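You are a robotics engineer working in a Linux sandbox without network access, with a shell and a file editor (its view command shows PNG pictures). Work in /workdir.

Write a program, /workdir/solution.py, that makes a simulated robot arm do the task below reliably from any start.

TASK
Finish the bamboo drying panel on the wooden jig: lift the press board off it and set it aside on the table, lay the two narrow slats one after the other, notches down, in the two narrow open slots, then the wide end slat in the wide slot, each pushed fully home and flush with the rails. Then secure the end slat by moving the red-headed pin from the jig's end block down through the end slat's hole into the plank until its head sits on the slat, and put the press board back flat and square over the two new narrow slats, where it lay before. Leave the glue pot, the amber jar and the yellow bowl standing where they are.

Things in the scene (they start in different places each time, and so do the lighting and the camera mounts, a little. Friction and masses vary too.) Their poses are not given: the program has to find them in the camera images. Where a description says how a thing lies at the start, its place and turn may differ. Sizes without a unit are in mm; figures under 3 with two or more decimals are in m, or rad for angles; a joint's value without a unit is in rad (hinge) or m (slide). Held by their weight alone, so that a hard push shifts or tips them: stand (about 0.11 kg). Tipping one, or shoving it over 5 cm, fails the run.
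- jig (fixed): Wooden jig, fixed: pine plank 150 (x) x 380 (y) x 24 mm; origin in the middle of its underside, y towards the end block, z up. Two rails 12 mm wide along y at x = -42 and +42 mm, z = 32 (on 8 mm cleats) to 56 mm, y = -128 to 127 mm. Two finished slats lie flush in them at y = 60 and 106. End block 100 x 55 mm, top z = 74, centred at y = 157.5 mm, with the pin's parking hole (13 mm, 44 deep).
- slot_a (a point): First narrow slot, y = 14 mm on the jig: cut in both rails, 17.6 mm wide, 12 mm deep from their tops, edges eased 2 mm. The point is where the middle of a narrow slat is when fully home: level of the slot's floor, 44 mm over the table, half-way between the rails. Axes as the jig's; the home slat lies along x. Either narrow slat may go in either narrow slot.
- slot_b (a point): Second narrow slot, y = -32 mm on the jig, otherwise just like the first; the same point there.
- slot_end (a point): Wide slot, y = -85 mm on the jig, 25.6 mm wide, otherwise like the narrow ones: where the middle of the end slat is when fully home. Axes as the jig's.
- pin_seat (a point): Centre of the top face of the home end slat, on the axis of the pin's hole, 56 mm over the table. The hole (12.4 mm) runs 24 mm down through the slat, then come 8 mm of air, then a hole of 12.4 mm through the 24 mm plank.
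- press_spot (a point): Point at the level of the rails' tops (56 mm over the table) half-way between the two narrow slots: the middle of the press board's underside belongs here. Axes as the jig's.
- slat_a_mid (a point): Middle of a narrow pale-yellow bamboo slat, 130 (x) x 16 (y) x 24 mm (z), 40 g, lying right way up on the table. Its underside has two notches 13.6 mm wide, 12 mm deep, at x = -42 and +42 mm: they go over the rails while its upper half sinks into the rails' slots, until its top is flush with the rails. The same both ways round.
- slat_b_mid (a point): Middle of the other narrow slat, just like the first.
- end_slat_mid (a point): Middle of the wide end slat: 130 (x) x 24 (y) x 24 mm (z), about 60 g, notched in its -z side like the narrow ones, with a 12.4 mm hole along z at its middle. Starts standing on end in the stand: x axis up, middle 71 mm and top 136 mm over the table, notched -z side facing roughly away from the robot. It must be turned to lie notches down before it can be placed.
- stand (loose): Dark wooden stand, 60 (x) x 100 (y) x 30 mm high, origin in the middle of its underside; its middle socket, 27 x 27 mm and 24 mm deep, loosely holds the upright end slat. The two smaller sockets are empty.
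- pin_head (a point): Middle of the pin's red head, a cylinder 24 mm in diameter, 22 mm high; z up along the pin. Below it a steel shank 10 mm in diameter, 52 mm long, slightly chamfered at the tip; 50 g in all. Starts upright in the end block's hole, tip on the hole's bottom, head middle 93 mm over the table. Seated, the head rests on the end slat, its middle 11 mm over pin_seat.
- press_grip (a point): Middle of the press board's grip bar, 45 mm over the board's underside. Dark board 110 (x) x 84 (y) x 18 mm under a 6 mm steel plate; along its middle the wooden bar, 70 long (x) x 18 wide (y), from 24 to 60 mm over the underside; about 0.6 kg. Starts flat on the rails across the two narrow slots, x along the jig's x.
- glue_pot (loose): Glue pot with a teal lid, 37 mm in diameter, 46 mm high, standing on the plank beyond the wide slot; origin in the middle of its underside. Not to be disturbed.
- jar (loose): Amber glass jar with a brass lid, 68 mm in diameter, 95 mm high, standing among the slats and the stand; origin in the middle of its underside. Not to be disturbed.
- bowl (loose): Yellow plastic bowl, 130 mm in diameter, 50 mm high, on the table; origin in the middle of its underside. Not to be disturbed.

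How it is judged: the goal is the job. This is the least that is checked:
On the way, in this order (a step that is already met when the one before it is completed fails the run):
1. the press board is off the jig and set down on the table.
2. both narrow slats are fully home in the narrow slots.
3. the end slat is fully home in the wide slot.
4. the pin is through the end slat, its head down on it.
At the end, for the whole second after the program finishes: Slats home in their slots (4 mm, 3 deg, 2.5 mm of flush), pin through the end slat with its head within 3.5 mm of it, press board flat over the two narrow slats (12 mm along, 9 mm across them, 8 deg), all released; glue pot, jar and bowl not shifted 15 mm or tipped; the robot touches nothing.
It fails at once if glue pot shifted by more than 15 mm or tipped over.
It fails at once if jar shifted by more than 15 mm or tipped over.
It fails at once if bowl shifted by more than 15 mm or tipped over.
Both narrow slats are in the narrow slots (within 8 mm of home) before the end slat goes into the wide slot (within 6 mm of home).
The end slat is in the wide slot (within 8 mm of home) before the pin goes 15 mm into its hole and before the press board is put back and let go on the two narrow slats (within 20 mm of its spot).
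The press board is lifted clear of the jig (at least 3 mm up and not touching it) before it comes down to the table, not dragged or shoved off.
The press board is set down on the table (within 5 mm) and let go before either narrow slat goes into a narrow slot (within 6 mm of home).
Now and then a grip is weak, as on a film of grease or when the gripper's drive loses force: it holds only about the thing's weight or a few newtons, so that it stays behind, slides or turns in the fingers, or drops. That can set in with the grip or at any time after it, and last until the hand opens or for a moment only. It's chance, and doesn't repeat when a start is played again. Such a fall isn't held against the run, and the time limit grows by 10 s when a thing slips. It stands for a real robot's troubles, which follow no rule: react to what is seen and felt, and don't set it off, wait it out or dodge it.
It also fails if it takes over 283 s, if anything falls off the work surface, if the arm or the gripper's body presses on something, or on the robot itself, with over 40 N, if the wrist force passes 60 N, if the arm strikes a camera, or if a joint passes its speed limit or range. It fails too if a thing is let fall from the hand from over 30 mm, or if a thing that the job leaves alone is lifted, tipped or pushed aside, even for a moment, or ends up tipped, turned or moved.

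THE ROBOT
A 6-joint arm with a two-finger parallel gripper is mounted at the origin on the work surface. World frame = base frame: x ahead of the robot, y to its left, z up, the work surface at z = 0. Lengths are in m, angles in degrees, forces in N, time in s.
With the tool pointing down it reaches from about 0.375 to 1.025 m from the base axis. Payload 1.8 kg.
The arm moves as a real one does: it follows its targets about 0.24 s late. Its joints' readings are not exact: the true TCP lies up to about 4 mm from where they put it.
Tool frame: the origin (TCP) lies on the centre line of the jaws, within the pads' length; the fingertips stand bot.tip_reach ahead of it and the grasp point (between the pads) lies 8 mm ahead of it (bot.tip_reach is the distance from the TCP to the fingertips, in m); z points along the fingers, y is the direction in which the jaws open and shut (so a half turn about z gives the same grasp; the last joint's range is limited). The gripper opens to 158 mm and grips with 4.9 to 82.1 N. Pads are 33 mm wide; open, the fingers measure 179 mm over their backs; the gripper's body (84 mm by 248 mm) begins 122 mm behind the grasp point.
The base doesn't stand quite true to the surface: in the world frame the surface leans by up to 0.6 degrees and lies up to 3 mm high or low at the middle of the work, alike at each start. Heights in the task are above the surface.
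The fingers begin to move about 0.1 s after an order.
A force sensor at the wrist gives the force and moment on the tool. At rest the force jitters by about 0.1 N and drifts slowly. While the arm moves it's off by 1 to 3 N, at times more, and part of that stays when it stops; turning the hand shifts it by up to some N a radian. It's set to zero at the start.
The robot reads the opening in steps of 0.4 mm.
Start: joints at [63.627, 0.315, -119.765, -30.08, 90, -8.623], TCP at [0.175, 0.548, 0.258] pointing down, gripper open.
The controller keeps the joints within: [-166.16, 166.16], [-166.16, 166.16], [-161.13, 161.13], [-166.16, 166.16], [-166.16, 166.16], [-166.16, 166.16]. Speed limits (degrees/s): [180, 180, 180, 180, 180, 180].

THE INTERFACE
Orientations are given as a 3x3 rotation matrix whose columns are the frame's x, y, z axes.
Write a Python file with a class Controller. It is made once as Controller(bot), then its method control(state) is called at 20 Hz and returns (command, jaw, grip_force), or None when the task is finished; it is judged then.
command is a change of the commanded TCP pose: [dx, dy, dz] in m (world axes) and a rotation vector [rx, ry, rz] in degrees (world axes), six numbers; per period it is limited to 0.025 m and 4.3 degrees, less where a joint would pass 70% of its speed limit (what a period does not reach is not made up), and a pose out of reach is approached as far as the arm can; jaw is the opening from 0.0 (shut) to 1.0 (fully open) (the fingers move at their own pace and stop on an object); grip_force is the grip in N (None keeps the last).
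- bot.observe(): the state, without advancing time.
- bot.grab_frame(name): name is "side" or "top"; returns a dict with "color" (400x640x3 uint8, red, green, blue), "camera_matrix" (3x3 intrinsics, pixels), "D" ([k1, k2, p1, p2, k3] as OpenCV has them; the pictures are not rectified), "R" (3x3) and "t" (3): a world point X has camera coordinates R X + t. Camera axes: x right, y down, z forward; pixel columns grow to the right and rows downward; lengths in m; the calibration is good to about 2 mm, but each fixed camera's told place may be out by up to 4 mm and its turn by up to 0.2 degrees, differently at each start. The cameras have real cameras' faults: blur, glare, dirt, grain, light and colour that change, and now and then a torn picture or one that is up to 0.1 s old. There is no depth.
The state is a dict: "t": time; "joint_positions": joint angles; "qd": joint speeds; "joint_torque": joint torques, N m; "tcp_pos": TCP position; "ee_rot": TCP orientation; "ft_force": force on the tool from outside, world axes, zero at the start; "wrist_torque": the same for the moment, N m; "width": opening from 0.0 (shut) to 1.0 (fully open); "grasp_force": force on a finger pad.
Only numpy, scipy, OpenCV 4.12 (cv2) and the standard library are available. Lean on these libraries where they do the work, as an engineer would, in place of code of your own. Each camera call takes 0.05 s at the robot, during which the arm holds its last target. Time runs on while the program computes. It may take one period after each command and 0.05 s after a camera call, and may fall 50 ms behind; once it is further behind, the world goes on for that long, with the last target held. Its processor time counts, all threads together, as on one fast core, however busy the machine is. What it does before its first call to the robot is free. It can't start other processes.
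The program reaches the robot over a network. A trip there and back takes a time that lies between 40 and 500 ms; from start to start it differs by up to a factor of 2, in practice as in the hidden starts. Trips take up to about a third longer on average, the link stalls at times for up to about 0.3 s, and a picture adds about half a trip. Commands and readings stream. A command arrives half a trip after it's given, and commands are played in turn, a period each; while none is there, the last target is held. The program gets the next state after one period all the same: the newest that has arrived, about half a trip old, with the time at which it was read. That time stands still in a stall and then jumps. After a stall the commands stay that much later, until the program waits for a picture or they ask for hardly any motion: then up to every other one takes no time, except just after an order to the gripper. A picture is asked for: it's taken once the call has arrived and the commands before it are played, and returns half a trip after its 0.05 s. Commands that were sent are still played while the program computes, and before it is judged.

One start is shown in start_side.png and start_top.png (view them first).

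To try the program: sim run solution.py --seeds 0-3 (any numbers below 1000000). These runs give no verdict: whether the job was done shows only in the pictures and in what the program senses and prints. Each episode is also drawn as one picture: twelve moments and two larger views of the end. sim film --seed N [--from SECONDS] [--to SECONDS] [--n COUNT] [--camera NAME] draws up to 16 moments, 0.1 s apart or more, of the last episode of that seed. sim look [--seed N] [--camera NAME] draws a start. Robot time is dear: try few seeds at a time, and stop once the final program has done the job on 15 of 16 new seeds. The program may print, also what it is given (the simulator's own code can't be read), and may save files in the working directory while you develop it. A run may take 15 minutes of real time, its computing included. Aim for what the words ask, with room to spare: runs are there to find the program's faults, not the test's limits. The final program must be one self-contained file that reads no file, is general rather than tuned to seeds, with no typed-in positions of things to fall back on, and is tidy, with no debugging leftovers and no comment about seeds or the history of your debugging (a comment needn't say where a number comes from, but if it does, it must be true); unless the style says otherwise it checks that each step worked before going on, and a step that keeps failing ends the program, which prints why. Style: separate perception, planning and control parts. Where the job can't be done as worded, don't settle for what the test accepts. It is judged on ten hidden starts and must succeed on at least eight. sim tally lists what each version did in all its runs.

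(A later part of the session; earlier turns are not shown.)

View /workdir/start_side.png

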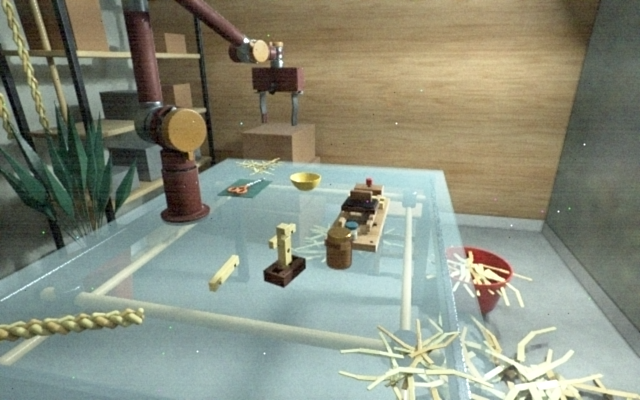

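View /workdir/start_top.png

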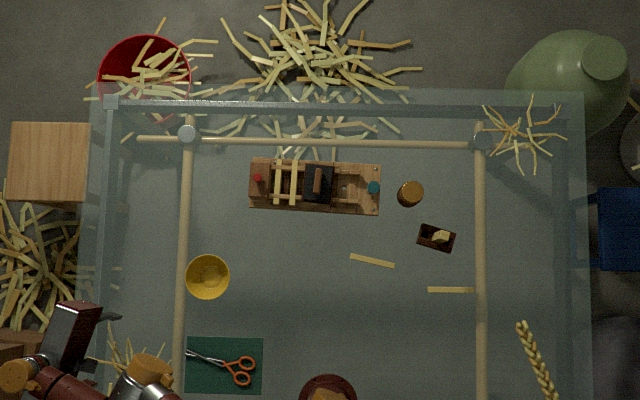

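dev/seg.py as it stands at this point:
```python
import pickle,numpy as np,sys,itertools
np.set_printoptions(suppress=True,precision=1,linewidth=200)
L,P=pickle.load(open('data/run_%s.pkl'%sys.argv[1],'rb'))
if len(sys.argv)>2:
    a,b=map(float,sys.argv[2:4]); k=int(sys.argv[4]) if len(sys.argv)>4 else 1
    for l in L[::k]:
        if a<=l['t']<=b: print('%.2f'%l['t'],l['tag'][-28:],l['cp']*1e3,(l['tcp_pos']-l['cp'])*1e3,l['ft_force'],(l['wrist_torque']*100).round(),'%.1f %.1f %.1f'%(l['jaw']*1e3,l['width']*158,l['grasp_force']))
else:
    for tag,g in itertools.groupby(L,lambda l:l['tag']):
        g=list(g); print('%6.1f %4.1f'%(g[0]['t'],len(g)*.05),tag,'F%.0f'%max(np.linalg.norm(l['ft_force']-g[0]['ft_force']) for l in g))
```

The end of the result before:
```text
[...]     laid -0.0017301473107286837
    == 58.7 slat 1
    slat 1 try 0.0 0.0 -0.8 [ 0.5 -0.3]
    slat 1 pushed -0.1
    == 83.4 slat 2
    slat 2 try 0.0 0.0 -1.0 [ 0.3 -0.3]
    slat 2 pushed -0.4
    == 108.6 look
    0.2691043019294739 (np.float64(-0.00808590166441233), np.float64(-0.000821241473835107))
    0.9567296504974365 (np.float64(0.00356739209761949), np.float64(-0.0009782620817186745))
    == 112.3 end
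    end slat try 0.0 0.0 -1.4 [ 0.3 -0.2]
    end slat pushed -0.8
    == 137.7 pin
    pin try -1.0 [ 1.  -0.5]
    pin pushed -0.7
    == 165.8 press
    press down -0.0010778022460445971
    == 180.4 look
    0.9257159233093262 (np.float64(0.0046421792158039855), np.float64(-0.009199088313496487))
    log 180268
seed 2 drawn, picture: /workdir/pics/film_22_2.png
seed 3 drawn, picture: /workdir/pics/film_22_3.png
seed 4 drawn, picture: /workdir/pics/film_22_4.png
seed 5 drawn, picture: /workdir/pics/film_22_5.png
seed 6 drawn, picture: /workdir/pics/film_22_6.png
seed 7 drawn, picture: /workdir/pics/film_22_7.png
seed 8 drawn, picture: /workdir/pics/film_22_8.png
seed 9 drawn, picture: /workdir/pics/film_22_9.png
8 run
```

```bash
cd /workdir; python3 dev/seg.py 209863 20 24 2; echo; python3 dev/seg.py 78846 20.5 28.5 4; echo;  python3 dev/seg.py 108663 88 102 5; echo; python3 dev/seg.py 136665 68.5 72 3
```

View /workdir/pics/film_22_8.png

View /workdir/pics/film_22_6.png

```text
20.07 s/move_press/touch/feel_down [569.5  83.2 103.5] [ 0.  -0.1  2.3] [-3.1  6.9  0.3] [-2.  1. -8.] 38.0 38.0 0.0
20.18 s/move_press/touch/feel_down [569.5  83.2 103. ] [ 0.  -0.1  2.2] [-3.   6.7  0.1] [-2. -1. -8.] 38.0 38.0 0.0
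20.28 s/move_press/touch/feel_down [569.5  83.2 102.6] [ 0.  -0.1  2.2] [-2.9  6.6  0.3] [-1. -1. -8.] 38.0 38.0 0.0
20.38 s/move_press/touch/feel_down [569.5  83.2 102.1] [ 0.  -0.2  2.3] [-3.   6.3  0.3] [-2.  0. -8.] 38.0 38.0 0.0
20.48 s/move_press/touch/feel_down [569.5  83.2 101.7] [ 0.  -0.1  2.3] [-3.1  6.6 -0.1] [-2. -0. -9.] 38.0 38.0 0.0
20.58 s/move_press/touch/feel_down [569.5  83.2 101.2] [ 0.  -0.1  2.2] [-2.8  6.6  0.1] [-2. -0. -8.] 38.0 38.0 0.0
20.68 s/move_press/touch/feel_down [569.5  83.2 100.8] [ 0.  -0.1  2.3] [-2.7  6.8 -0. ] [-1. -0. -8.] 38.0 38.0 0.0
20.77 s/move_press/touch/feel_down [569.5  83.2 100.3] [ 0.  -0.2  2.3] [-2.9  6.8 -0. ] [-2.  1. -9.] 38.0 38.0 0.0
20.88 s/move_press/touch/feel_down [569.5  83.2  99.9] [ 0.  -0.1  2.2] [-2.9  6.7  0.2] [-1. -0. -8.] 38.0 38.0 0.0
20.98 s/move_press/touch/feel_down [569.5  83.2  99.4] [ 0.  -0.1  2.2] [-3.   6.4  0.2] [-2. -1. -9.] 38.0 38.0 0.0
21.08 s/move_press/touch/feel_down [569.5  83.2  99. ] [ 0.  -0.2  2.2] [-3.1  6.8  0.2] [-2.  0. -9.] 38.0 38.0 0.0
21.18 s/move_press/touch/feel_down [569.5  83.2  98.5] [ 0.  -0.3  2.3] [-2.7  6.5  0.1] [-1.  1. -8.] 38.0 38.0 0.0
21.27 press/move_press/move_z/move [569.5  83.2 106.2] [ 0.1 -0.3 -5.5] [-6.8  5.8  6. ] [ -3. 108.   1.] 38.0 38.0 3.1
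21.38 press/move_press/move_z/move [569.5  83.2 110.7] [  0.5  -0.2 -10. ] [-7.1  6.1  7. ] [  3. 120.  -1.] 38.0 38.0 3.5
21.48 ess/move_press/grasp/squeeze [569.5  83.2 110.7] [  0.9  -0.2 -10. ] [-7.9  5.9  9. ] [  5. 143.  -3.] 33.0 38.0 4.5
21.58 ess/move_press/grasp/squeeze [569.5  83.2 110.7] [  1.   -0.1 -10. ] [-7.4  6.   8.9] [  7. 128.  -3.] 28.0 38.0 4.5
21.68 ess/move_press/grasp/squeeze [569.5  83.2 110.7] [  0.4  -0.3 -10. ] [-2.1  7.4 -0. ] [ -1. -10.  -8.] 23.0 38.0 0.0
21.78 ess/move_press/grasp/squeeze [569.5  83.2 110.7] [-2.1  0.  -7.9] [-3.   6.8 -0.2] [ 5.  1. -8.] 18.0 36.6 0.0
21.88 ess/move_press/grasp/squeeze [569.5  83.2 110.7] [-2.3 -0.4 -5.1] [-3.7  6.5  0.2] [-5.  1. -9.] 13.0 32.5 0.0
21.98 ess/move_press/grasp/squeeze [569.5  83.2 110.7] [-1.4 -0.2 -2.6] [-2.9  6.3 -0.2] [-2. -1. -9.] 8.0 27.0 0.0
22.08 ove_press/grasp/squeeze/wait [569.5  83.2 110.7] [-0.7 -0.2 -1.3] [-2.8  6.6 -0.3] [-0. -1. -8.] 8.0 22.2 0.0
22.18 ove_press/grasp/squeeze/wait [569.5  83.2 110.7] [-0.6 -0.1 -0.9] [-2.7  6.2 -0.7] [14. -6. -3.] 8.0 18.1 24.0
22.28 ess/move_press/grasp/squeeze [569.5  83.2 110.7] [-0.7 -0.1 -0.9] [-1.8  6.5 -2.8] [ 15. -31.  -8.] 8.0 18.1 23.9
22.38 ove_press/travel/move_z/move [569.5  83.2 116.3] [-0.7  0.  -6.4] [-2.7  6.5 -2.3] [ 22.  -0. -14.] 8.0 18.1 24.0
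22.46 ove_press/travel/move_z/move [569.5  83.2 131.3] [ -0.7   0.  -21.3] [-2.7  6.6 -2.5] [ 17.   1. -13.] 8.0 18.1 24.0
22.58 ove_press/travel/move_z/move [569.5  83.2 151. ] [ -0.7   0.  -40.9] [-3.2  6.7 -2.5] [ 18.  11. -13.] 8.0 18.1 24.0
22.68 ove_press/travel/move_z/move [569.5  83.2 169. ] [ -0.6   0.  -58.7] [-2.9  6.8 -2.9] [ 19.   2. -12.] 8.0 18.1 24.0
22.77 ove_press/travel/move_z/move [569.5  83.2 179.8] [ -1.   -0.  -67.6] [-2.7  5.7 -3.2] [ 21.   1. -11.] 8.0 18.1 24.0
22.88 ess/move_press/travel/settle [569.5  83.2 181.2] [ -1.2  -0.2 -59.3] [-3.   7.  -4.1] [ 18.   6. -12.] 8.0 17.7 24.0
22.98 ess/move_press/travel/settle [569.5  83.2 181.2] [ -0.1  -0.2 -44. ] [-2.4  7.7 -2.5] [10.  4. -8.] 8.0 15.1 0.0
23.08 wait [569.5  83.2 181.2] [  2.   -0.7 -25.6] [-2.7  5.9  0.3] [-3. -4. -8.] 8.0 8.9 0.0
23.18 wait [569.5  83.2 181.2] [  2.5  -0.6 -11. ] [-3.9  6.2  1.1] [-3.  0. -8.] 8.0 8.1 0.0
23.27 wait [569.5  83.2 181.2] [ 2.3 -0.5 -4. ] [-2.7  7.2  1.5] [ 0. -1. -8.] 8.0 8.1 0.0
23.38 wait [569.5  83.2 181.2] [ 0.4 -0.7 -1.8] [-3.   6.4 -0. ] [-3.  2. -8.] 8.0 8.1 0.0
23.48 wait [569.5  83.2 181.2] [-0.3 -0.6 -1.4] [-2.7  6.5 -0.2] [-2.  1. -8.] 8.0 8.1 0.0
23.57 release/set_jaw/await_jaw [569.5  83.2 181.2] [-0.3 -0.6 -0.9] [-2.9  6.6  0.2] [-1. -0. -8.] 16.1 8.1 0.0
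23.68 release/set_jaw/await_jaw [569.5  83.2 181.2] [-0.2 -0.7 -0.6] [-2.9  6.5 -0.1] [-2. -1. -8.] 16.1 8.1 0.0
23.77 release/set_jaw/await_jaw [569.5  83.2 181.2] [-0.2 -0.6 -0.4] [-2.7  6.6 -0.1] [-1. -0. -8.] 16.1 8.1 0.0
23.88 release/set_jaw/await_jaw [569.5  83.2 181.2] [-0.1 -0.5 -0.2] [-2.8  6.6 -0.2] [-1.  0. -8.] 16.1 11.8 0.0
23.97 look/travel/move_z/move [569.5  83.2 186.1] [-0.1 -0.4 -5. ] [-3.   6.5 -0.1] [-2.  1. -8.] 16.1 15.5 0.0

20.58 s/move_press/touch/feel_down [484.7 145.5 100.6] [ 0.1 -0.1  2.2] [-0.8 -4.1  0.1] [-11.   1.  -4.] 38.0 38.0 0.0
20.81 s/move_press/touch/feel_down [484.7 145.5  99.7] [ 0.1 -0.1  2.2] [-0.7 -3.9  0.3] [-11.   2.  -4.] 38.0 38.0 0.0
21.01 s/move_press/touch/feel_down [484.7 145.5  99. ] [ 0.1 -0.1  2.1] [-1.6 -4.   1.8] [-13.  21.  -3.] 38.0 38.0 1.1
21.21 press/move_press/move_z/move [484.7 145.5 111.1] [  0.8   0.1 -10. ] [-3.9 -4.8  7.2] [-15.  94.   1.] 38.0 38.0 3.5
21.38 ess/move_press/grasp/squeeze [484.7 145.5 111.1] [  1.5   0.3 -10. ] [-4.4 -4.8  9.1] [-11. 108.   2.] 28.0 38.0 4.5
21.61 ess/move_press/grasp/squeeze [484.7 145.5 111.1] [-2.5 -0.1 -8.2] [-1.  -3.4 -1.1] [-4.  6. -4.] 18.0 36.9 0.0
21.79 ess/move_press/grasp/squeeze [484.7 145.5 111.1] [-1.4 -0.4 -2.7] [-0.4 -4.6 -0.2] [-14.  -0.  -3.] 8.0 28.8 0.0
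22.01 ove_press/grasp/squeeze/wait [484.7 145.5 111.1] [-0.7  0.2 -0.8] [-0.6 -3.6 -1.3] [  6. -15.  -1.] 8.0 18.1 19.9
22.19 ove_press/travel/move_z/move [484.7 145.5 115.2] [-0.8  0.1 -4.9] [-0.4 -3.3 -3.1] [ 12. -18.  -4.] 8.0 18.1 24.0
22.40 ove_press/travel/move_z/move [484.7 145.5 132. ] [ -0.9   0.  -21.6] [-0.7 -3.5 -4.2] [ 8. -7. -2.] 8.0 18.1 24.0
22.61 ess/move_press/travel/settle [484.7 145.5 133.1] [ -1.8  -0.8 -21.8] [-0.9 -4.7 -6.3] [-14.   6.  -4.] 8.0 18.1 24.0
22.81 press/move_press/travel/move [486.1 145.6 133.1] [-1.  -0.4 -8.1] [-0.  -3.3 -4.9] [-9.  1. -4.] 8.0 18.1 24.0
23.01 press/move_press/travel/move [516.6 148.  133.1] [-31.7  -2.8  -1.2] [-1.1 -3.9 -5.8] [-7.  7. -4.] 8.0 18.1 24.0
23.21 press/move_press/travel/move [575.6 150.4 133.1] [-90.7  -5.2  -0.5] [-1.2 -3.3 -6.1] [-8. 15. -4.] 8.0 18.1 24.0
23.41 press/move_press/travel/move [638.5 150.1 133.1] [-135.2   -2.8    2.8] [-1.  -4.8 -5.2] [-17.   8.  -4.] 8.0 18.1 24.0
23.59 press/move_press/travel/move [678.6 148.3 133.1] [-136.2    3.5    2.2] [-1.5 -3.3 -3.5] [-4. 20. -3.] 8.0 18.1 24.0
23.81 ess/move_press/travel/settle [684.  148.  133.1] [-77.1   5.8   1.9] [-0.2 -2.3 -6.6] [-6. -3. -3.] 8.0 18.1 24.0
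24.01 ess/move_press/travel/settle [684.  148.  133.1] [-26.9   4.6   0.8] [ 1.1 -3.6 -5.6] [-10. -23.  -3.] 8.0 18.1 24.0
24.19 ess/move_press/travel/settle [684.  148.  133.1] [-6.7  3.5 -0.3] [ 0.9 -4.  -5.1] [ -5. -12.  -4.] 8.0 18.1 24.0
24.41 /move_press/sink/move_z/move [684.  148.  127.6] [-1.8  1.2  5.2] [-0.8 -3.8 -5.7] [-10.   1.  -3.] 8.0 18.1 24.0
24.61 /move_press/sink/move_z/move [684.  148.   93.6] [-0.5  0.1 39.5] [-1.  -4.  -5.6] [-10.   3.  -4.] 8.0 18.1 24.0
24.80 /move_press/sink/move_z/move [684.  148.   65.4] [-0.3 -0.  66.1] [-0.9 -3.9 -3.5] [-9. -1. -4.] 8.0 18.1 24.0
25.01 press/move_press/sink/settle [684. 148.  64.] [ 3.8  0.2 48.6] [ 0.1 -3.1 -4.2] [-12. -14.  -5.] 8.0 18.1 24.0
25.21 press/move_press/sink/settle [684. 148.  64.] [ 0.1 -0.2 14. ] [-0.5 -3.8 -7.5] [-13.   3.  -3.] 8.0 18.1 24.0
25.41 press/move_press/sink/settle [684. 148.  64.] [ 0.7 -0.   3. ] [-0.3 -4.3 -5.5] [-11.   2.  -4.] 8.0 18.1 24.0
25.61 press/move_press/sink/settle [684. 148.  64.] [0.8 0.2 1.5] [-0.8 -4.1 -5.1] [-8.  5. -3.] 8.0 18.1 24.0
25.81 press/move_press/sink/settle [684. 148.  64.] [0.3 0.1 0.6] [-1.  -3.8 -5.4] [-9.  4. -4.] 8.0 18.1 24.0
26.00 e_press/move_press/feel_down [684.  148.   63.8] [0.1 0.1 0.5] [-0.8 -3.9 -5.6] [-10.   4.  -4.] 8.0 18.1 24.0
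26.21 e_press/move_press/feel_down [684.  148.   62.9] [0.  0.1 1.2] [-0.9 -3.9 -5.4] [-10.   4.  -4.] 8.0 18.1 24.0
26.38 e_press/move_press/feel_down [684. 148.  62.] [0.  0.1 2.1] [-0.9 -3.9 -5.3] [-10.   4.  -4.] 8.0 18.1 24.0
26.60 e_press/move_press/feel_down [684.  148.   61.1] [0.  0.1 2.3] [-0.8 -3.9 -5.1] [-10.   3.  -4.] 8.0 18.1 24.0
26.81 e_press/move_press/feel_down [684.  148.   60.4] [-0.   0.1  2. ] [-1.1 -3.7 -5.4] [-10.   4.  -4.] 8.0 18.1 24.0
27.01 e_press/move_press/feel_down [684.  148.   59.5] [0.  0.1 2.1] [-0.6 -4.  -5.5] [-10.   3.  -4.] 8.0 18.1 24.0
27.20 e_press/move_press/feel_down [684.  148.   58.6] [0.  0.1 2.3] [-0.8 -4.1 -5.4] [-10.   3.  -4.] 8.0 18.1 24.0
27.41 e_press/move_press/feel_down [684.  148.   58.2] [0.4 0.1 2.3] [-1.  -4.2 -3.9] [-8.  4. -4.] 8.0 18.1 24.0
27.61 e_press/move_press/feel_down [684. 148.  58.] [1.  0.2 2.3] [-1.4 -4.2 -1.9] [-4.  1. -3.] 8.0 18.1 24.0
27.80 remove_press/move_press/wait [684.  148.   61.1] [ 1.5  0.3 -1. ] [-1.7 -4.3  0.4] [-2. -2. -3.] 8.0 18.1 24.0
28.00 ss/release/set_jaw/await_jaw [684.  148.   61.1] [ 1.5  0.3 -1.2] [-2.4 -4.5  3.8] [ 1. -4. -2.] 32.1 18.1 24.0
28.20 ss/release/set_jaw/await_jaw [684.  148.   61.1] [ 1.2  0.3 -1.6] [-1.2 -4.2  1.9] [  4. -32.  -4.] 32.1 18.1 24.0
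28.41 ge_across/travel/move_z/move [684.  148.   62.4] [-1.1 -0.2 -4.7] [-1.4 -4.  -0.1] [-12.   6.  -4.] 136.0 31.0 0.0

88.21 pick_slat/grasp/squeeze/wait [ 323.7 -382.2   24.8] [-0.4  0.6 -0.6] [-1.8 -9.8 -0.5] [-31.   5.  34.] 6.5 15.9 18.0
88.45 /fit_slat/travel/move_z/move [ 323.7 -382.2   55.5] [ -0.5   0.5 -31. ] [-2.1 -9.9 -0.5] [-33.   6.  33.] 6.5 15.9 17.4
88.69 /fit_slat/travel/move_z/move [ 323.7 -382.2  108. ] [ -1.2   1.7 -80.2] [ -1.7 -10.2  -2.5] [-32.   6.  33.] 6.5 15.9 17.4
88.94 run2/fit_slat/travel/settle [ 323.7 -382.2  120. ] [ -1.    1.4 -56.3] [ -1.7 -11.   -0.4] [-32.   6.  33.] 6.5 15.9 17.4
89.20 run2/fit_slat/travel/settle [ 323.7 -382.2  120. ] [ -0.1   0.1 -11.4] [ -2.5 -10.    0.9] [-32.   6.  33.] 6.5 15.9 17.4
89.46 run2/fit_slat/travel/move [ 340.8 -376.6  120. ] [-17.8  -4.6  -2. ] [-2.3 -9.8 -0.4] [-32.   6.  33.] 6.5 15.9 17.4
89.71 run2/fit_slat/travel/move [ 389.1 -356.8  120. ] [-64.  -24.9  -0.2] [-3.2 -8.8 -0.8] [-36.  15.  33.] 6.5 15.9 17.4
89.96 run2/fit_slat/travel/move [ 459.1 -316.6  120. ] [-108.   -57.2    1.7] [ -3.6 -10.8  -0.7] [-35.  14.  34.] 6.5 15.9 17.4
90.21 run2/fit_slat/travel/move [ 535.6 -253.5  120. ] [-132.   -96.9    1.2] [-1.6 -9.2 -0.3] [-36.  10.  33.] 6.5 15.9 17.4
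90.46 run2/fit_slat/travel/move [ 601.9 -175.   120. ] [-130.4 -133.6    0.9] [  1.3 -10.5  -1.1] [-40.   3.  32.] 6.5 15.9 17.4
90.68 run2/fit_slat/travel/move [647.5 -99.2 120. ] [-110.3 -153.4    0.6] [ 1.  -6.9  0.6] [-32.  -6.  30.] 6.5 15.9 17.4
90.96 run2/fit_slat/travel/move [671.  -47.1 120. ] [ -63.9 -120.5    0.1] [ 4.  -6.1 -0.1] [-23. -13.  27.] 6.5 15.9 17.4
91.21 run2/fit_slat/travel/settle [676.4 -33.2 120. ] [-27.1 -61.5  -0.5] [ 1.9 -6.2 -0.5] [-13. -16.  24.] 6.5 15.9 17.4
91.45 run2/fit_slat/travel/settle [676.4 -33.2 120. ] [ -6.7 -15.1  -0.9] [ 2.7 -4.6  0.1] [ -6. -14.  23.] 6.5 15.9 17.4
91.71 n2/fit_slat/sink/move_z/move [676.4 -33.2 118.8] [-1.  -2.1  0.9] [ 3.7 -5.3 -1. ] [-16. -10.  22.] 6.5 15.9 17.4
91.88 n2/fit_slat/sink/move_z/move [676.4 -33.2  92.7] [-0.4 -1.  27.3] [ 3.  -6.  -0.6] [-19. -10.  21.] 6.5 15.9 17.4
92.21 run2/fit_slat/sink/settle [676.4 -33.2  88. ] [-0.7 -0.  27.3] [ 2.7 -5.   0.1] [-17.  -1.  21.] 6.5 15.9 17.4
92.46 run2/fit_slat/sink/settle [676.4 -33.2  88. ] [-0.1 -0.1  7.4] [ 2.5 -5.  -1.9] [-16.  -5.  20.] 6.5 15.9 17.4
92.70 run2/fit_slat/sink/settle [676.4 -33.2  88. ] [ 0.6 -0.2  1.4] [ 3.1 -5.4 -0.4] [-19. -11.  21.] 6.5 15.9 17.4
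92.87 run2/fit_slat/sink/settle [676.4 -33.2  88. ] [ 0.3 -0.1  0.7] [ 3.2 -5.4 -0.4] [-19.  -9.  21.] 6.5 15.9 17.4
93.20 run2/fit_slat/feel_down [676.4 -33.2  87.3] [ 0.  -0.1  0.8] [ 3.1 -5.3 -0.3] [-18.  -8.  21.] 6.5 15.9 17.4
93.44 run2/fit_slat/feel_down [676.4 -33.2  86.2] [ 0.  -0.1  1.8] [ 3.2 -5.3 -0.1] [-19.  -9.  21.] 6.5 15.9 17.4
93.71 run2/fit_slat/feel_down [676.4 -33.2  85.5] [ 0.  -0.1  2.2] [ 3.  -5.3 -0.1] [-18. -10.  21.] 6.5 15.9 17.4
93.96 run2/fit_slat/feel_down [676.4 -33.2  84.4] [-0.   0.5  2.3] [ 3.2 -5.2  0. ] [-17.  -9.  21.] 6.5 15.9 17.4
94.19 run2/fit_slat/feel_down [676.4 -33.2  83.5] [-0.   0.4  2.2] [ 3.  -5.5 -0.4] [-18.  -8.  21.] 6.5 15.9 17.4
94.45 run2/fit_slat/feel_down [676.4 -33.2  82.6] [-0.   0.4  2.1] [ 2.9 -5.7 -0.1] [-18.  -8.  20.] 6.5 15.9 17.4
94.71 run2/fit_slat/feel_down [676.4 -33.2  81.5] [-0.   0.4  2.1] [ 3.2 -5.4  0. ] [-18. -10.  21.] 6.5 15.9 17.4
94.96 run2/fit_slat/feel_down [676.4 -33.2  80.3] [-0.   0.3  2.1] [ 3.1 -5.3 -0.4] [-18.  -9.  21.] 6.5 15.9 17.4
95.21 run2/fit_slat/feel_down [676.4 -33.2  79.2] [0.1 0.3 2.2] [ 3.4 -5.3 -0.2] [-19. -14.  20.] 6.5 15.9 17.4
95.46 run2/fit_slat/feel_down [676.4 -33.2  78.1] [0.2 0.3 2.3] [ 3.5 -5.3 -0. ] [-19. -22.  21.] 6.5 15.9 17.4
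95.71 run2/fit_slat/feel_down [676.4 -33.2  77.2] [0.1 0.3 2. ] [ 3.5 -5.3  0. ] [-19. -25.  20.] 6.5 15.9 17.4
95.94 run2/fit_slat/feel_down [676.4 -33.2  76.1] [-0.   0.3  2. ] [ 3.7 -5.5  0. ] [-20. -25.  20.] 6.5 15.9 17.4
96.21 run2/fit_slat/feel_down [676.4 -33.2  74.9] [0.  0.3 2.1] [ 3.8 -5.3 -0.1] [-19. -25.  21.] 6.5 15.9 17.4
96.46 run2/fit_slat/feel_down [676.4 -33.2  73.8] [0.  0.3 2.1] [ 3.8 -5.5  0. ] [-19. -27.  20.] 6.5 15.9 17.4
96.70 run2/fit_slat/feel_down [676.4 -33.2  72.7] [-0.   0.3  2.1] [ 3.7 -5.4  0. ] [-19. -27.  20.] 6.5 15.9 17.4
96.95 run2/fit_slat/feel_down [676.4 -33.2  71.6] [-0.   0.3  2.2] [ 3.7 -5.5 -0.1] [-19. -27.  20.] 6.5 15.9 17.4
97.19 run2/fit_slat/feel_down [676.4 -33.2  70.4] [-0.   0.4  2.2] [ 3.6 -5.7 -0. ] [-19. -28.  21.] 6.5 15.9 17.4
97.46 run2/fit_slat/feel_down [676.4 -33.2  69.3] [-0.   0.3  2.1] [ 3.6 -5.4 -0.1] [-20. -29.  20.] 6.5 15.9 17.4
97.71 run2/fit_slat/feel_down [676.4 -33.2  68.2] [-0.   0.3  2.1] [ 3.9 -5.4 -0. ] [-20. -28.  20.] 6.5 15.9 17.4
97.96 run2/fit_slat/feel_down [676.4 -33.2  67.1] [-0.2  0.3  2. ] [ 3.4 -5.3  0.2] [-21. -15.  20.] 6.5 15.9 17.4
98.05 run2/fit_slat/feel_down [676.4 -33.2  66.4] [-0.2 -0.1  2.2] [ 3.2 -5.1  0.5] [-11. -10.  17.] 6.5 15.9 17.4
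98.45 run2/fit_slat/feel_down [676.4 -33.2  65.3] [-0. -0.  2.] [ 2.8 -5.1  0.7] [-7. -5. 12.] 6.5 15.9 17.4
98.70 run2/fit_slat/feel_down [676.4 -33.2  64.4] [ 0.  -0.   2.3] [ 3.1 -5.2  0.7] [-7. -7. 10.] 6.5 15.9 17.4
98.95 run2/fit_slat/feel_down [676.4 -33.2  63.5] [ 0.1 -0.1  2.2] [ 3.  -4.7  0.8] [-7. -9.  8.] 6.5 15.9 17.4
99.21 run2/fit_slat/feel_down [676.4 -33.2  62.3] [-0.  -0.1  2. ] [ 3.3 -5.1  0.5] [ -9. -12.   1.] 6.5 15.9 17.4
99.45 run2/fit_slat/feel_down [676.4 -33.2  61.2] [-0.  -0.1  2.1] [ 3.4 -5.1  0.9] [-9. -9. -3.] 6.5 15.9 17.4
99.70 run2/fit_slat/feel_down [676.4 -33.2  60.1] [ 0.  -0.1  2.1] [ 3.  -5.1  0.9] [-8. -8. -7.] 6.5 15.9 17.4
99.96 run2/fit_slat/feel_down [676.4 -33.2  59. ] [ 0.1 -0.1  2.2] [ 3.1 -5.1  1.3] [-8. -9. -7.] 6.5 15.9 17.4
100.20 run2/fit_slat/feel_down [676.4 -33.2  57.8] [ 0.1 -0.1  2.2] [ 2.9 -5.2  1.4] [ -8. -12.  -8.] 6.5 15.9 17.4
100.46 run2/fit_slat/feel_down [676.4 -33.2  56.7] [ 0.  -0.1  2.1] [ 3.6 -4.9  1.2] [ -8. -14.  -8.] 6.5 15.9 17.4
100.65 run2/fit_slat/feel_down [676.4 -33.2  55.8] [ 0.  -0.1  2.1] [ 3.5 -5.1  1.5] [ -9. -13. -10.] 6.5 15.9 17.4
100.94 run2/fit_slat/feel_down [676.4 -33.2  55.6] [-0.  -0.1  1.1] [ 3.2 -5.1  1.5] [ -8. -13.  -9.] 6.5 15.9 17.4
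101.20 run2/fit_slat/feel_down [676.4 -33.2  54.5] [-0.  -0.1  1.8] [ 2.7 -5.2  1.5] [ -9.  -7. -10.] 6.5 15.9 17.4
101.45 run2/fit_slat/feel_down [676.4 -33.2  54. ] [ 0.  -0.1  1.7] [ 3.  -5.1  1.6] [ -8.  -9. -11.] 6.5 15.9 17.4
101.69 wait [676.4 -33.2  54. ] [ 0.  -0.1  0.7] [ 3.3 -4.9  1.6] [ -7. -12. -10.] 6.5 15.9 17.4
101.93 wait [676.4 -33.2  54. ] [-0.  -0.1  0.1] [ 3.1 -5.2  1.5] [ -8. -11. -11.] 6.5 15.9 17.4

68.60 run2/fit_slat/feel_down [473.2 196.4  74.2] [-0.1  0.2  2. ] [ 0.8 -1.8 -0.1] [ -4. -16.  -2.] 6.5 15.9 18.0
68.74 run2/fit_slat/feel_down [473.2 196.4  73.5] [-0.1  0.2  2. ] [ 1.1 -1.9 -0.4] [ -3. -17.  -2.] 6.5 15.9 18.0
68.90 run2/fit_slat/feel_down [473.2 196.4  72.8] [-0.1  0.2  2. ] [ 0.9 -1.8 -0.3] [ -3. -18.  -2.] 6.5 15.9 18.0
69.05 run2/fit_slat/feel_down [473.2 196.4  72.1] [-0.   0.2  2. ] [ 0.9 -2.   0.3] [ -8. -13.  -2.] 6.5 15.9 18.0
69.20 run2/fit_slat/feel_down [473.2 196.4  71.5] [-0.1  0.1  2. ] [ 1.1 -2.3 -0.1] [-12. -19.  -3.] 6.5 15.9 18.0
69.35 run2/fit_slat/feel_down [473.2 196.4  70.8] [-0.  0.  2.] [ 1.3 -2.4 -0.1] [-12. -19.  -4.] 6.5 15.9 18.0
69.50 run2/fit_slat/feel_down [473.2 196.4  70.1] [-0.  -0.1  1.9] [ 0.9 -1.7 -0. ] [ -5. -17.  -2.] 6.5 15.9 18.0
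69.65 run2/fit_slat/feel_down [473.2 196.4  69.4] [-0.  -0.1  1.9] [ 0.9 -2.   0. ] [ -4. -16.  -2.] 6.5 15.9 18.0
69.80 run2/fit_slat/feel_down [473.2 196.4  68.8] [ 0.  -0.1  1.9] [ 1.  -1.9 -0.2] [ -3. -15.  -2.] 6.5 15.9 18.0
69.94 run2/fit_slat/feel_down [473.2 196.4  68.1] [ 0.  -0.1  2. ] [ 1.  -1.7 -0.1] [ -4. -15.  -2.] 6.5 15.9 18.0
70.08 run2/fit_slat/feel_down [473.2 196.4  67.4] [ 0.  -0.1  2. ] [ 1.1 -1.9 -0.2] [ -3. -15.  -2.] 6.5 15.9 18.0
70.25 run2/fit_slat/feel_down [473.2 196.4  66.7] [ 0.  -0.1  1.9] [ 1.3 -1.8 -0. ] [ -4. -16.  -2.] 6.5 15.9 18.0
70.40 run2/fit_slat/feel_down [473.2 196.4  66.1] [ 0.  -0.1  2. ] [ 1.1 -1.7 -0.1] [ -3. -15.  -2.] 6.5 15.9 18.0
70.54 run2/fit_slat/feel_down [473.2 196.4  65.4] [ 0.  -0.1  2. ] [ 0.9 -2.  -0. ] [ -4. -14.  -2.] 6.5 15.9 18.0
70.70 run2/fit_slat/feel_down [473.2 196.4  64.7] [ 0.  -0.1  2. ] [ 0.8 -1.7 -0.3] [ -4. -15.  -2.] 6.5 15.9 18.0
70.84 run2/fit_slat/feel_down [473.2 196.4  64. ] [ 0.  -0.1  2. ] [ 0.8 -1.9  0.1] [ -4. -15.  -2.] 6.5 15.9 18.0
71.00 run2/fit_slat/feel_down [473.2 196.4  63.4] [ 0.  -0.1  2. ] [ 1.1 -1.8 -0.3] [ -4. -15.  -2.] 6.5 15.9 18.0
71.15 run2/fit_slat/feel_down [473.2 196.4  62.7] [ 0.  -0.1  2. ] [ 1.1 -1.8  0.1] [ -4. -16.  -2.] 6.5 15.9 18.0
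71.30 run2/fit_slat/feel_down [473.2 196.4  62.2] [0.5 0.1 2.2] [-0.9 -2.5  4.7] [-16.  56.  -3.] 6.5 15.9 18.0
71.45 run2/fit_slat/wait [473.2 196.4  65.3] [ 1.1  0.1 -1. ] [-1.6 -3.   8.4] [-30.  90.  -4.] 6.5 15.9 18.0
71.60 run2/fit_slat/wait [473.2 196.4  65.3] [ 1.5  0.2 -1.1] [-4.1 -3.6 12.6] [-50. 150.  -6.] 6.5 15.9 18.0
71.75 at/release/set_jaw/await_jaw [473.2 196.4  65.3] [ 1.6  0.2 -1.1] [-6.6 -4.3 16.2] [-66. 218.  -4.] 23.9 15.9 18.0
71.90 at/release/set_jaw/await_jaw [473.2 196.4  65.3] [ 1.5  0.2 -1.1] [-5.3 -3.8 13.9] [-58. 183.  -4.] 23.9 15.9 18.0
```

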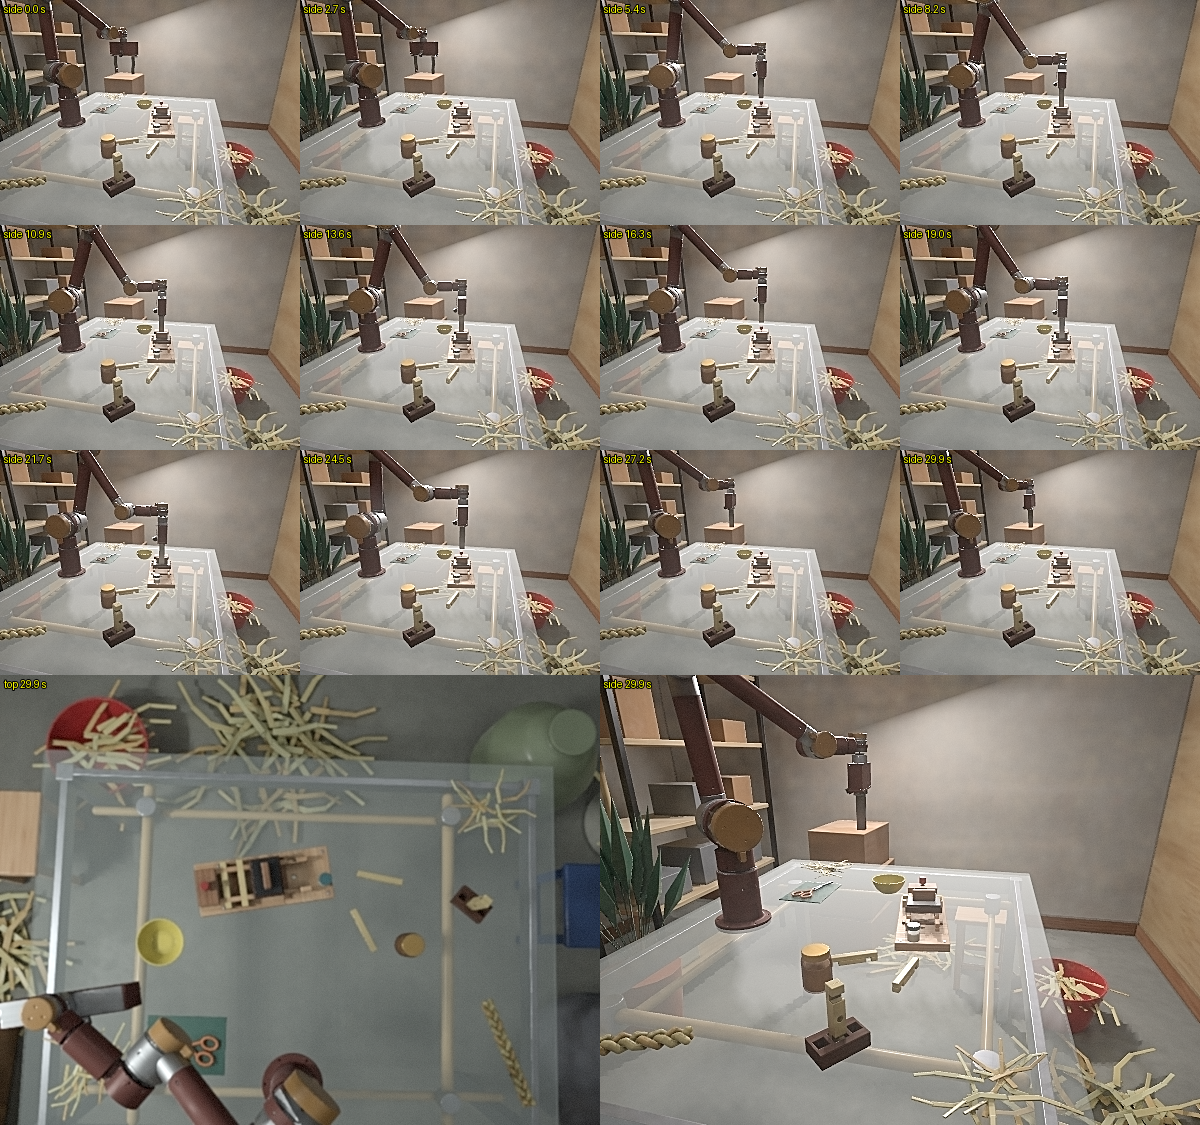

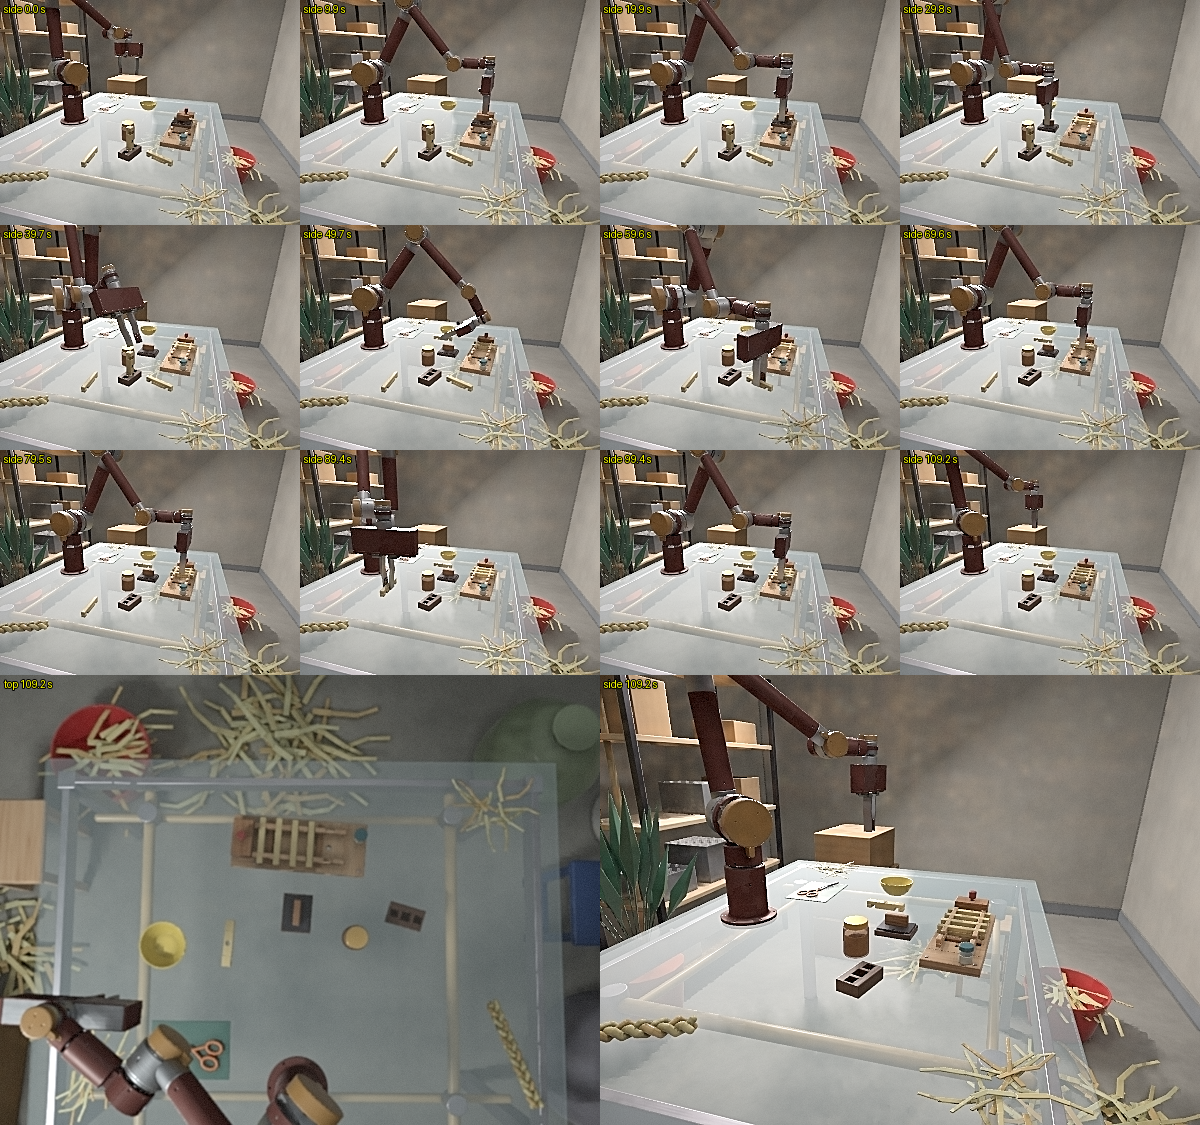

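```bash
cd /workdir; python3 dev/seg.py 105325 105 117 3; cat > dev/pl.py <<'E'
import pickle,glob,numpy as np
np.set_printoptions(suppress=True,precision=1,linewidth=200)
rows=[]
for k,f in enumerate(sorted(glob.glob('data/run_*'))):
    L,P=pickle.load(open(f,'rb')); T=[]
    for a,b in zip(L,L[1:]):
        if a['tag'].endswith('feel_down') and not b['tag'].endswith('feel_down'):
            t=a['tag']; h=None
            if 'gauge_along' in t: h=56
            elif 'pick_slat' in t: h=0
            elif 'remove_press' in t and 'touch' in t: h=80
            elif 'return_press' in t and 'touch' in t: h=24
            elif 'push_down' in t: h=78 if 'pin' in t else 56
            if h is not None: T.append((*b['tcp_pos'][:2]*1e3,b['tcp_pos'][2]*1e3-19-h))
    T=np.array(T)
    if len(T)>5:
        A=np.c_[np.ones(len(T)),(T[:,:2]-[550,0])/1e3]; c=np.linalg.lstsq(A,T[:,2],rcond=None)[0]; print(f,c,T[:,2]-A@c)
    else: print(f,T.ravel())
E
python3 dev/pl.py
```

```text
105.04 run2/fit_slat/feel_down [524.6 196.1  76.4] [-0.1  0.2  2.1] [ 0.9  6.  -0.5] [16. -3. -6.] 6.5 15.9 18.0
105.19 run2/fit_slat/feel_down [524.6 196.1  75.8] [-0.1  0.2  2.1] [ 1.2  6.2 -0.4] [16. -4. -6.] 6.5 15.9 18.0
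105.34 run2/fit_slat/feel_down [524.6 196.1  75.1] [-0.1  0.2  2.2] [ 0.8  6.1 -0.6] [16. -3. -5.] 6.5 15.9 18.0
105.49 run2/fit_slat/feel_down [524.6 196.1  74.4] [-0.1  0.2  2.3] [ 1.   6.1 -0.6] [17. -4. -6.] 6.5 15.9 18.0
105.65 run2/fit_slat/feel_down [524.6 196.1  73.7] [-0.1  0.2  2.3] [ 1.1  6.  -0.4] [16. -3. -6.] 6.5 15.9 18.0
105.78 run2/fit_slat/feel_down [524.6 196.1  73.3] [-0.1  0.2  2.1] [ 1.3  5.9 -0.4] [16. -4. -6.] 6.5 15.9 18.0
105.95 run2/fit_slat/feel_down [524.6 196.1  72.6] [-0.1  0.2  2. ] [ 1.2  5.7 -0.5] [16. -3. -6.] 6.5 15.9 18.0
106.08 run2/fit_slat/feel_down [524.6 196.1  71.9] [-0.1  0.2  2.1] [1.1 5.8 0. ] [16. -3. -6.] 6.5 15.9 18.0
106.24 run2/fit_slat/feel_down [524.6 196.1  71.3] [-0.1  0.2  2.2] [ 1.   6.  -0.3] [16. -3. -6.] 6.5 15.9 18.0
106.39 run2/fit_slat/feel_down [524.6 196.1  70.6] [-0.1  0.2  2.3] [1.  5.9 0. ] [16. -3. -7.] 6.5 15.9 18.0
106.54 run2/fit_slat/feel_down [524.6 196.1  70.1] [-0.1  0.2  2.1] [ 1.   6.  -0.4] [16. -3. -6.] 6.5 15.9 18.0
106.69 run2/fit_slat/feel_down [524.6 196.1  69.5] [-0.1  0.4  2.3] [-1.4  5.5  3.3] [ 5. 59. -9.] 6.5 15.9 18.0
106.84 run2/fit_slat/wait [524.6 196.1  73.1] [-0.1  0.4 -1.6] [-5.6  4.9  9.9] [-20. 176. -14.] 6.5 15.9 18.0
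107.00 run2/fit_slat/move [525.2 196.   73.1] [-0.7  0.6 -1.8] [-9.5  3.9 15.4] [-41. 281. -19.] 6.5 15.9 18.0
107.14 run2/fit_slat/settle [525.9 195.8  73.1] [-1.4  0.9 -1.9] [-11.1   3.8  18. ] [-51. 333. -22.] 6.5 15.9 18.0
107.30 run2/fit_slat/settle [525.9 195.8  73.1] [-1.3  0.9 -1.9] [-11.1   3.8  17.9] [-50. 329. -23.] 6.5 15.9 18.0
107.44 run2/fit_slat/settle [525.9 195.8  73.1] [-1.4  0.9 -1.9] [-11.    3.8  17.9] [-49. 328. -23.] 6.5 15.9 18.0
107.58 run2/fit_slat/settle [525.9 195.8  73.1] [-1.3  0.8 -1.9] [-11.3   4.1  18.4] [-41. 331. -19.] 6.5 15.9 18.0
107.75 run2/fit_slat/settle [525.9 195.8  73.1] [-1.4  0.9 -2. ] [-10.8   4.5  18.1] [-32. 315. -20.] 6.5 15.9 18.0
107.88 run2/fit_slat/settle [525.9 195.8  73.1] [-1.4  0.8 -2. ] [-10.8   4.5  18.1] [-30. 315. -20.] 6.5 15.9 18.0
108.04 run2/fit_slat/wait [525.9 195.8  72.6] [-1.4  0.9 -1.5] [-10.7   4.4  18.1] [-29. 315. -21.] 6.5 15.9 18.0
108.20 run2/fit_slat/move [524.  196.3  72.6] [ 0.5  0.4 -1.5] [-10.7   4.5  18. ] [-30. 315. -20.] 6.5 15.9 18.0
108.35 run2/fit_slat/settle [523.4 196.5  72.6] [ 1.1  0.2 -1.5] [-10.8   4.5  18.1] [-30. 316. -20.] 6.5 15.9 18.0
108.49 run2/fit_slat/settle [523.4 196.5  72.6] [ 1.1  0.2 -1.5] [-10.7   4.5  18. ] [-31. 315. -20.] 6.5 15.9 18.0
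108.55 run2/fit_slat/settle [523.4 196.5  72.6] [ 1.1  0.2 -1.5] [-10.7   4.4  18.1] [-31. 315. -20.] 6.5 15.9 18.0
108.79 run2/fit_slat/settle [523.4 196.5  72.6] [ 1.   0.2 -1.4] [-6.3  5.5 11.2] [  3. 188. -15.] 6.5 15.9 18.0
108.93 run2/fit_slat/settle [523.4 196.5  72.6] [ 0.7  0.2 -1.7] [-4.9  6.1  9.1] [ 16. 147. -11.] 6.5 15.9 18.0
109.09 run2/fit_slat/move_z/move [523.4 196.5  72.4] [ 0.6  0.2 -1.5] [-4.4  6.3  8.4] [ 20. 135. -11.] 6.5 15.9 18.0
109.24 run2/fit_slat/wait [523.4 196.5  72.4] [ 0.6  0.2 -1.5] [-4.3  6.3  8.3] [ 20. 135. -10.] 6.5 15.9 18.0
109.39 run2/fit_slat/move [527.1 195.5  72.4] [-3.2  1.2 -1.5] [-4.5  6.1  8.4] [ 21. 133. -10.] 6.5 15.9 18.0
109.54 run2/fit_slat/settle [527.1 195.5  72.4] [-3.2  1.2 -1.5] [-4.2  6.3  8.1] [ 21. 130. -10.] 6.5 15.9 18.0
109.67 run2/fit_slat/settle [527.1 195.5  72.4] [-3.3  1.2 -1.6] [-4.1  6.3  8. ] [ 23. 128. -10.] 6.5 15.9 18.0
109.83 run2/fit_slat/settle [527.1 195.5  72.4] [-3.3  1.2 -1.6] [-4.3  6.3  7.9] [ 23. 128. -10.] 6.5 15.9 18.0
109.99 run2/fit_slat/settle [527.1 195.5  72.4] [-3.2  1.2 -1.6] [-5.3  6.5  8.5] [ 25. 158.  -7.] 6.5 15.9 18.0
110.14 run2/fit_slat/settle [527.1 195.5  72.4] [-3.2  1.2 -1.6] [-6.3  6.3  8.9] [ 22. 187.  -7.] 6.5 15.9 18.0
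110.28 run2/fit_slat/wait [527.1 195.5  72.3] [-3.2  1.2 -1.5] [-6.4  6.3  9. ] [ 22. 192.  -6.] 6.5 15.9 18.0
110.43 run2/fit_slat/move [525.9 195.8  72.3] [-1.9  0.9 -1.5] [-6.6  6.3  8.9] [ 21. 193.  -7.] 6.5 15.9 18.0
110.59 run2/fit_slat/settle [522.1 196.8  72.3] [ 1.8 -0.1 -1.5] [-6.6  6.3  8.9] [ 21. 193.  -7.] 6.5 15.9 18.0
110.74 run2/fit_slat/settle [522.1 196.8  72.3] [ 1.8 -0.1 -1.5] [-6.6  6.2  9. ] [ 21. 194.  -7.] 6.5 15.9 18.0
110.90 run2/fit_slat/settle [522.1 196.8  72.3] [ 1.8 -0.1 -1.5] [-6.6  6.3  9. ] [ 21. 194.  -6.] 6.5 15.9 18.0
111.04 run2/fit_slat/settle [522.1 196.8  72.3] [ 1.7 -0.1 -1.5] [-3.7  6.9  7.7] [ 41. 117.  -6.] 6.5 15.9 18.0
111.20 run2/fit_slat/settle [522.1 196.8  72.3] [ 1.2 -0.2 -1.9] [-1.4  7.7  5.9] [59. 51. -2.] 6.5 15.9 18.0
111.35 run2/fit_slat/settle [522.1 196.8  72.3] [ 1.2 -0.2 -1.9] [-0.9  7.6  5.7] [58. 40. -3.] 6.5 15.9 18.0
111.47 run2/fit_slat/feel_down [522.1 196.8  71.9] [ 0.8 -0.7 -1.8] [0.4 6.7 1.2] [39. 16. -6.] 6.5 15.9 18.0
111.62 run2/fit_slat/feel_down [522.1 196.8  71.2] [ 0.3 -1.1 -0.9] [0.5 7.  0.2] [ 30.   0. -10.] 6.5 15.9 18.0
111.79 run2/fit_slat/feel_down [522.1 196.8  70.5] [ 0.5 -1.2  1.1] [-0.2  6.2 -0.6] [25. 25. -7.] 6.5 15.9 18.0
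111.94 run2/fit_slat/feel_down [522.1 196.8  69.8] [ 0.5 -1.2  2. ] [-0.3  6.4 -0.5] [30. 32. -7.] 6.5 15.9 18.0
111.94 run2/fit_slat/feel_down [522.1 196.8  69.6] [ 0.5 -1.2  2.2] [-0.3  6.4 -0.5] [30. 32. -7.] 6.5 15.9 18.0
112.25 run2/fit_slat/feel_down [522.1 196.8  69.6] [ 0.5 -0.5  2.5] [ 1.   5.9 -0.5] [16. -3. -6.] 6.5 15.9 18.0
112.40 run2/fit_slat/feel_down [522.1 196.8  69.6] [ 0.4 -0.2  2.5] [ 1.1  6.  -0.6] [17. -3. -6.] 6.5 15.9 18.0
112.54 run2/fit_slat/feel_down [522.1 196.8  69.2] [-0.3 -0.2  1.7] [ 0.7  6.3 -1. ] [14. -2. -6.] 6.5 15.9 18.0
112.70 run2/fit_slat/feel_down [522.1 196.8  68.5] [-0.4 -0.2  1.3] [ 1.   5.9 -0.6] [16. -2. -6.] 6.5 15.9 18.0
112.83 run2/fit_slat/feel_down [522.1 196.8  67.8] [ 0.  -0.1  2. ] [ 1.   6.  -0.4] [16. -4. -6.] 6.5 15.9 18.0
113.00 run2/fit_slat/feel_down [522.1 196.8  67.1] [-0.3 -0.2  2. ] [ 0.9  5.6 -0.4] [16. -2. -6.] 6.5 15.9 18.0
113.14 run2/fit_slat/feel_down [522.1 196.8  66.5] [-0.2 -0.2  2.1] [ 1.   5.9 -0.3] [16. -3. -6.] 6.5 15.9 18.0
113.28 run2/fit_slat/feel_down [522.1 196.8  65.8] [-0.1 -0.1  2.3] [ 1.   6.  -0.5] [15. -3. -5.] 6.5 15.9 18.0
113.42 run2/fit_slat/feel_down [522.1 196.8  65.3] [-0.1 -0.1  2.1] [ 1.   5.9 -0.3] [16. -3. -6.] 6.5 15.9 18.0
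113.58 run2/fit_slat/feel_down [522.1 196.8  64.7] [-0.  -0.1  2.1] [ 1.   5.9 -0.3] [15. -3. -6.] 6.5 15.9 18.0
113.73 run2/fit_slat/feel_down [522.1 196.8  64. ] [-0.  -0.1  2.1] [ 0.8  6.  -0.2] [16. -3. -6.] 6.5 15.9 18.0
113.89 run2/fit_slat/feel_down [522.1 196.8  63.3] [-0.   0.   2.2] [ 0.9  6.1 -0.3] [16. -2. -6.] 6.5 15.9 18.0
114.05 run2/fit_slat/feel_down [522.1 196.8  62.6] [-0.   0.   2.2] [ 0.9  6.2 -0.5] [16. -3. -7.] 6.5 15.9 18.0
114.19 run2/fit_slat/feel_down [522.1 196.8  62.2] [-0.   0.   2.1] [ 0.9  6.1 -0.3] [16. -3. -7.] 6.5 15.9 18.0
114.34 run2/fit_slat/feel_down [522.1 196.8  61.5] [-0.   0.   2.1] [ 1.   6.  -0.4] [16. -3. -6.] 6.5 15.9 18.0
114.47 run2/fit_slat/feel_down [522.1 196.8  60.8] [-0.1  0.   2.2] [ 1.   6.  -0.4] [16. -3. -6.] 6.5 15.9 18.0
114.63 run2/fit_slat/feel_down [522.1 196.8  60.2] [-0.   0.   2.3] [ 1.   6.  -0.2] [16. -2. -6.] 6.5 15.9 18.0
114.79 run2/fit_slat/feel_down [522.1 196.8  59.7] [-0.   0.   2.1] [ 1.1  6.  -0.4] [16. -3. -6.] 6.5 15.9 18.0
114.94 run2/fit_slat/feel_down [522.1 196.8  59. ] [-0.   0.   2.1] [ 1.   6.  -0.5] [17. -3. -7.] 6.5 15.9 18.0
115.09 run2/fit_slat/feel_down [522.1 196.8  58.4] [0.  0.1 2.2] [0.9 5.9 0.1] [15. -2. -6.] 6.5 15.9 18.0
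115.24 run2/fit_slat/feel_down [522.1 196.8  58.1] [0.5 0.1 2.3] [0.4 5.4 2.4] [ 4.  6. -9.] 6.5 15.9 18.0
115.40 run2/fit_slat/wait [522.1 196.8  61.3] [ 0.7  0.1 -1. ] [-5.9  4.1 11.7] [-35. 162. -14.] 6.5 15.9 18.0
115.55 run2/fit_slat/wait [522.1 196.8  61.3] [ 0.7  0.1 -1. ] [-9.9  3.  18.4] [-64. 279. -16.] 6.5 15.9 18.0
115.68 at/release/set_jaw/await_jaw [522.1 196.8  61.3] [ 0.7  0.1 -1. ] [-12.1   2.6  22. ] [-79. 344. -18.] 23.9 15.9 18.0
115.83 at/release/set_jaw/await_jaw [522.1 196.8  61.3] [ 0.7  0.1 -1. ] [-12.1   2.4  21.9] [-78. 343. -18.] 23.9 15.9 18.0
115.99 at/release/set_jaw/await_jaw [522.1 196.8  61.3] [ 0.7  0.4 -1.4] [1.4 6.1 1.2] [18. -6. -7.] 23.9 18.1 0.0
116.14 t_slat/push_down/move_z/move [522.1 196.8  66. ] [ 0.2  0.8 -6.7] [2.4 8.  0.7] [ 35. -18.  -5.] 23.9 23.6 0.0
116.29 t_slat/push_down/move_z/move [522.1 196.8  83.6] [ -1.    0.2 -23.9] [0.2 6.1 0.2] [18. -1. -6.] 23.9 24.0 0.0
116.42 t_slat/push_down/move_z/move [522.1 196.8  93.5] [ -1.    0.2 -33.2] [ 0.9  6.6 -0.3] [20. -0. -6.] 23.9 24.0 0.0
116.59 n2/fit_slat/push_down/settle [522.1 196.8  93.5] [ -2.6  -0.2 -29.4] [ 0.7  6.5 -0.8] [20. -4. -6.] 23.9 24.0 0.0
116.74 n2/fit_slat/push_down/settle [522.1 196.8  93.5] [ -1.5   0.  -15.6] [1.9 6.3 0.6] [18. -3. -6.] 23.9 24.0 0.0
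116.89 n2/fit_slat/push_down/settle [522.1 196.8  93.5] [ 0.6  0.4 -3.6] [ 1.1  6.5 -0. ] [17. -5. -5.] 23.9 24.0 0.0
data/run_105325.pkl [0.8 0.8 6.8] [-0.4  0.3 -0.1 -0.  -0.1  0.   0.1  0.1  0.1  0. ]
data/run_108663.pkl [ 688.7  156.6    1.6  680.1   -9.4    1.   613.5 -313.4   -1.4  680.9   12.5    0.9  323.5 -382.2   -2.2]
data/run_136665.pkl [0.8 0.8 7.1] [-0.4  0.3 -0.  -0.  -0.2  0.   0.1  0.1  0.1 -0. ]
data/run_180268.pkl [0.7 0.5 6.9] [-0.3  0.2 -0.1 -0.  -0.1 -0.   0.   0.   0.1  0.2]
data/run_209863.pkl [538.6 249.4   2.2 569.5  82.9   1.7]
data/run_218087.pkl [0.8 0.5 6.7] [-0.3  0.3 -0.1 -0.  -0.1 -0.  -0.  -0.   0.1  0.2]
data/run_78846.pkl [513.7 306.8   2.5 484.9 145.4   2.1]
data/run_84141.pkl [0.8 0.4 7. ] [-0.3  0.3  0.  -0.  -0.1  0.  -0.   0.   0.1  0.1]
data/run_98773.pkl [0.8 0.3 7. ] [-0.3  0.3 -0.1 -0.  -0.1  0.   0.   0.   0.1  0.1]
```

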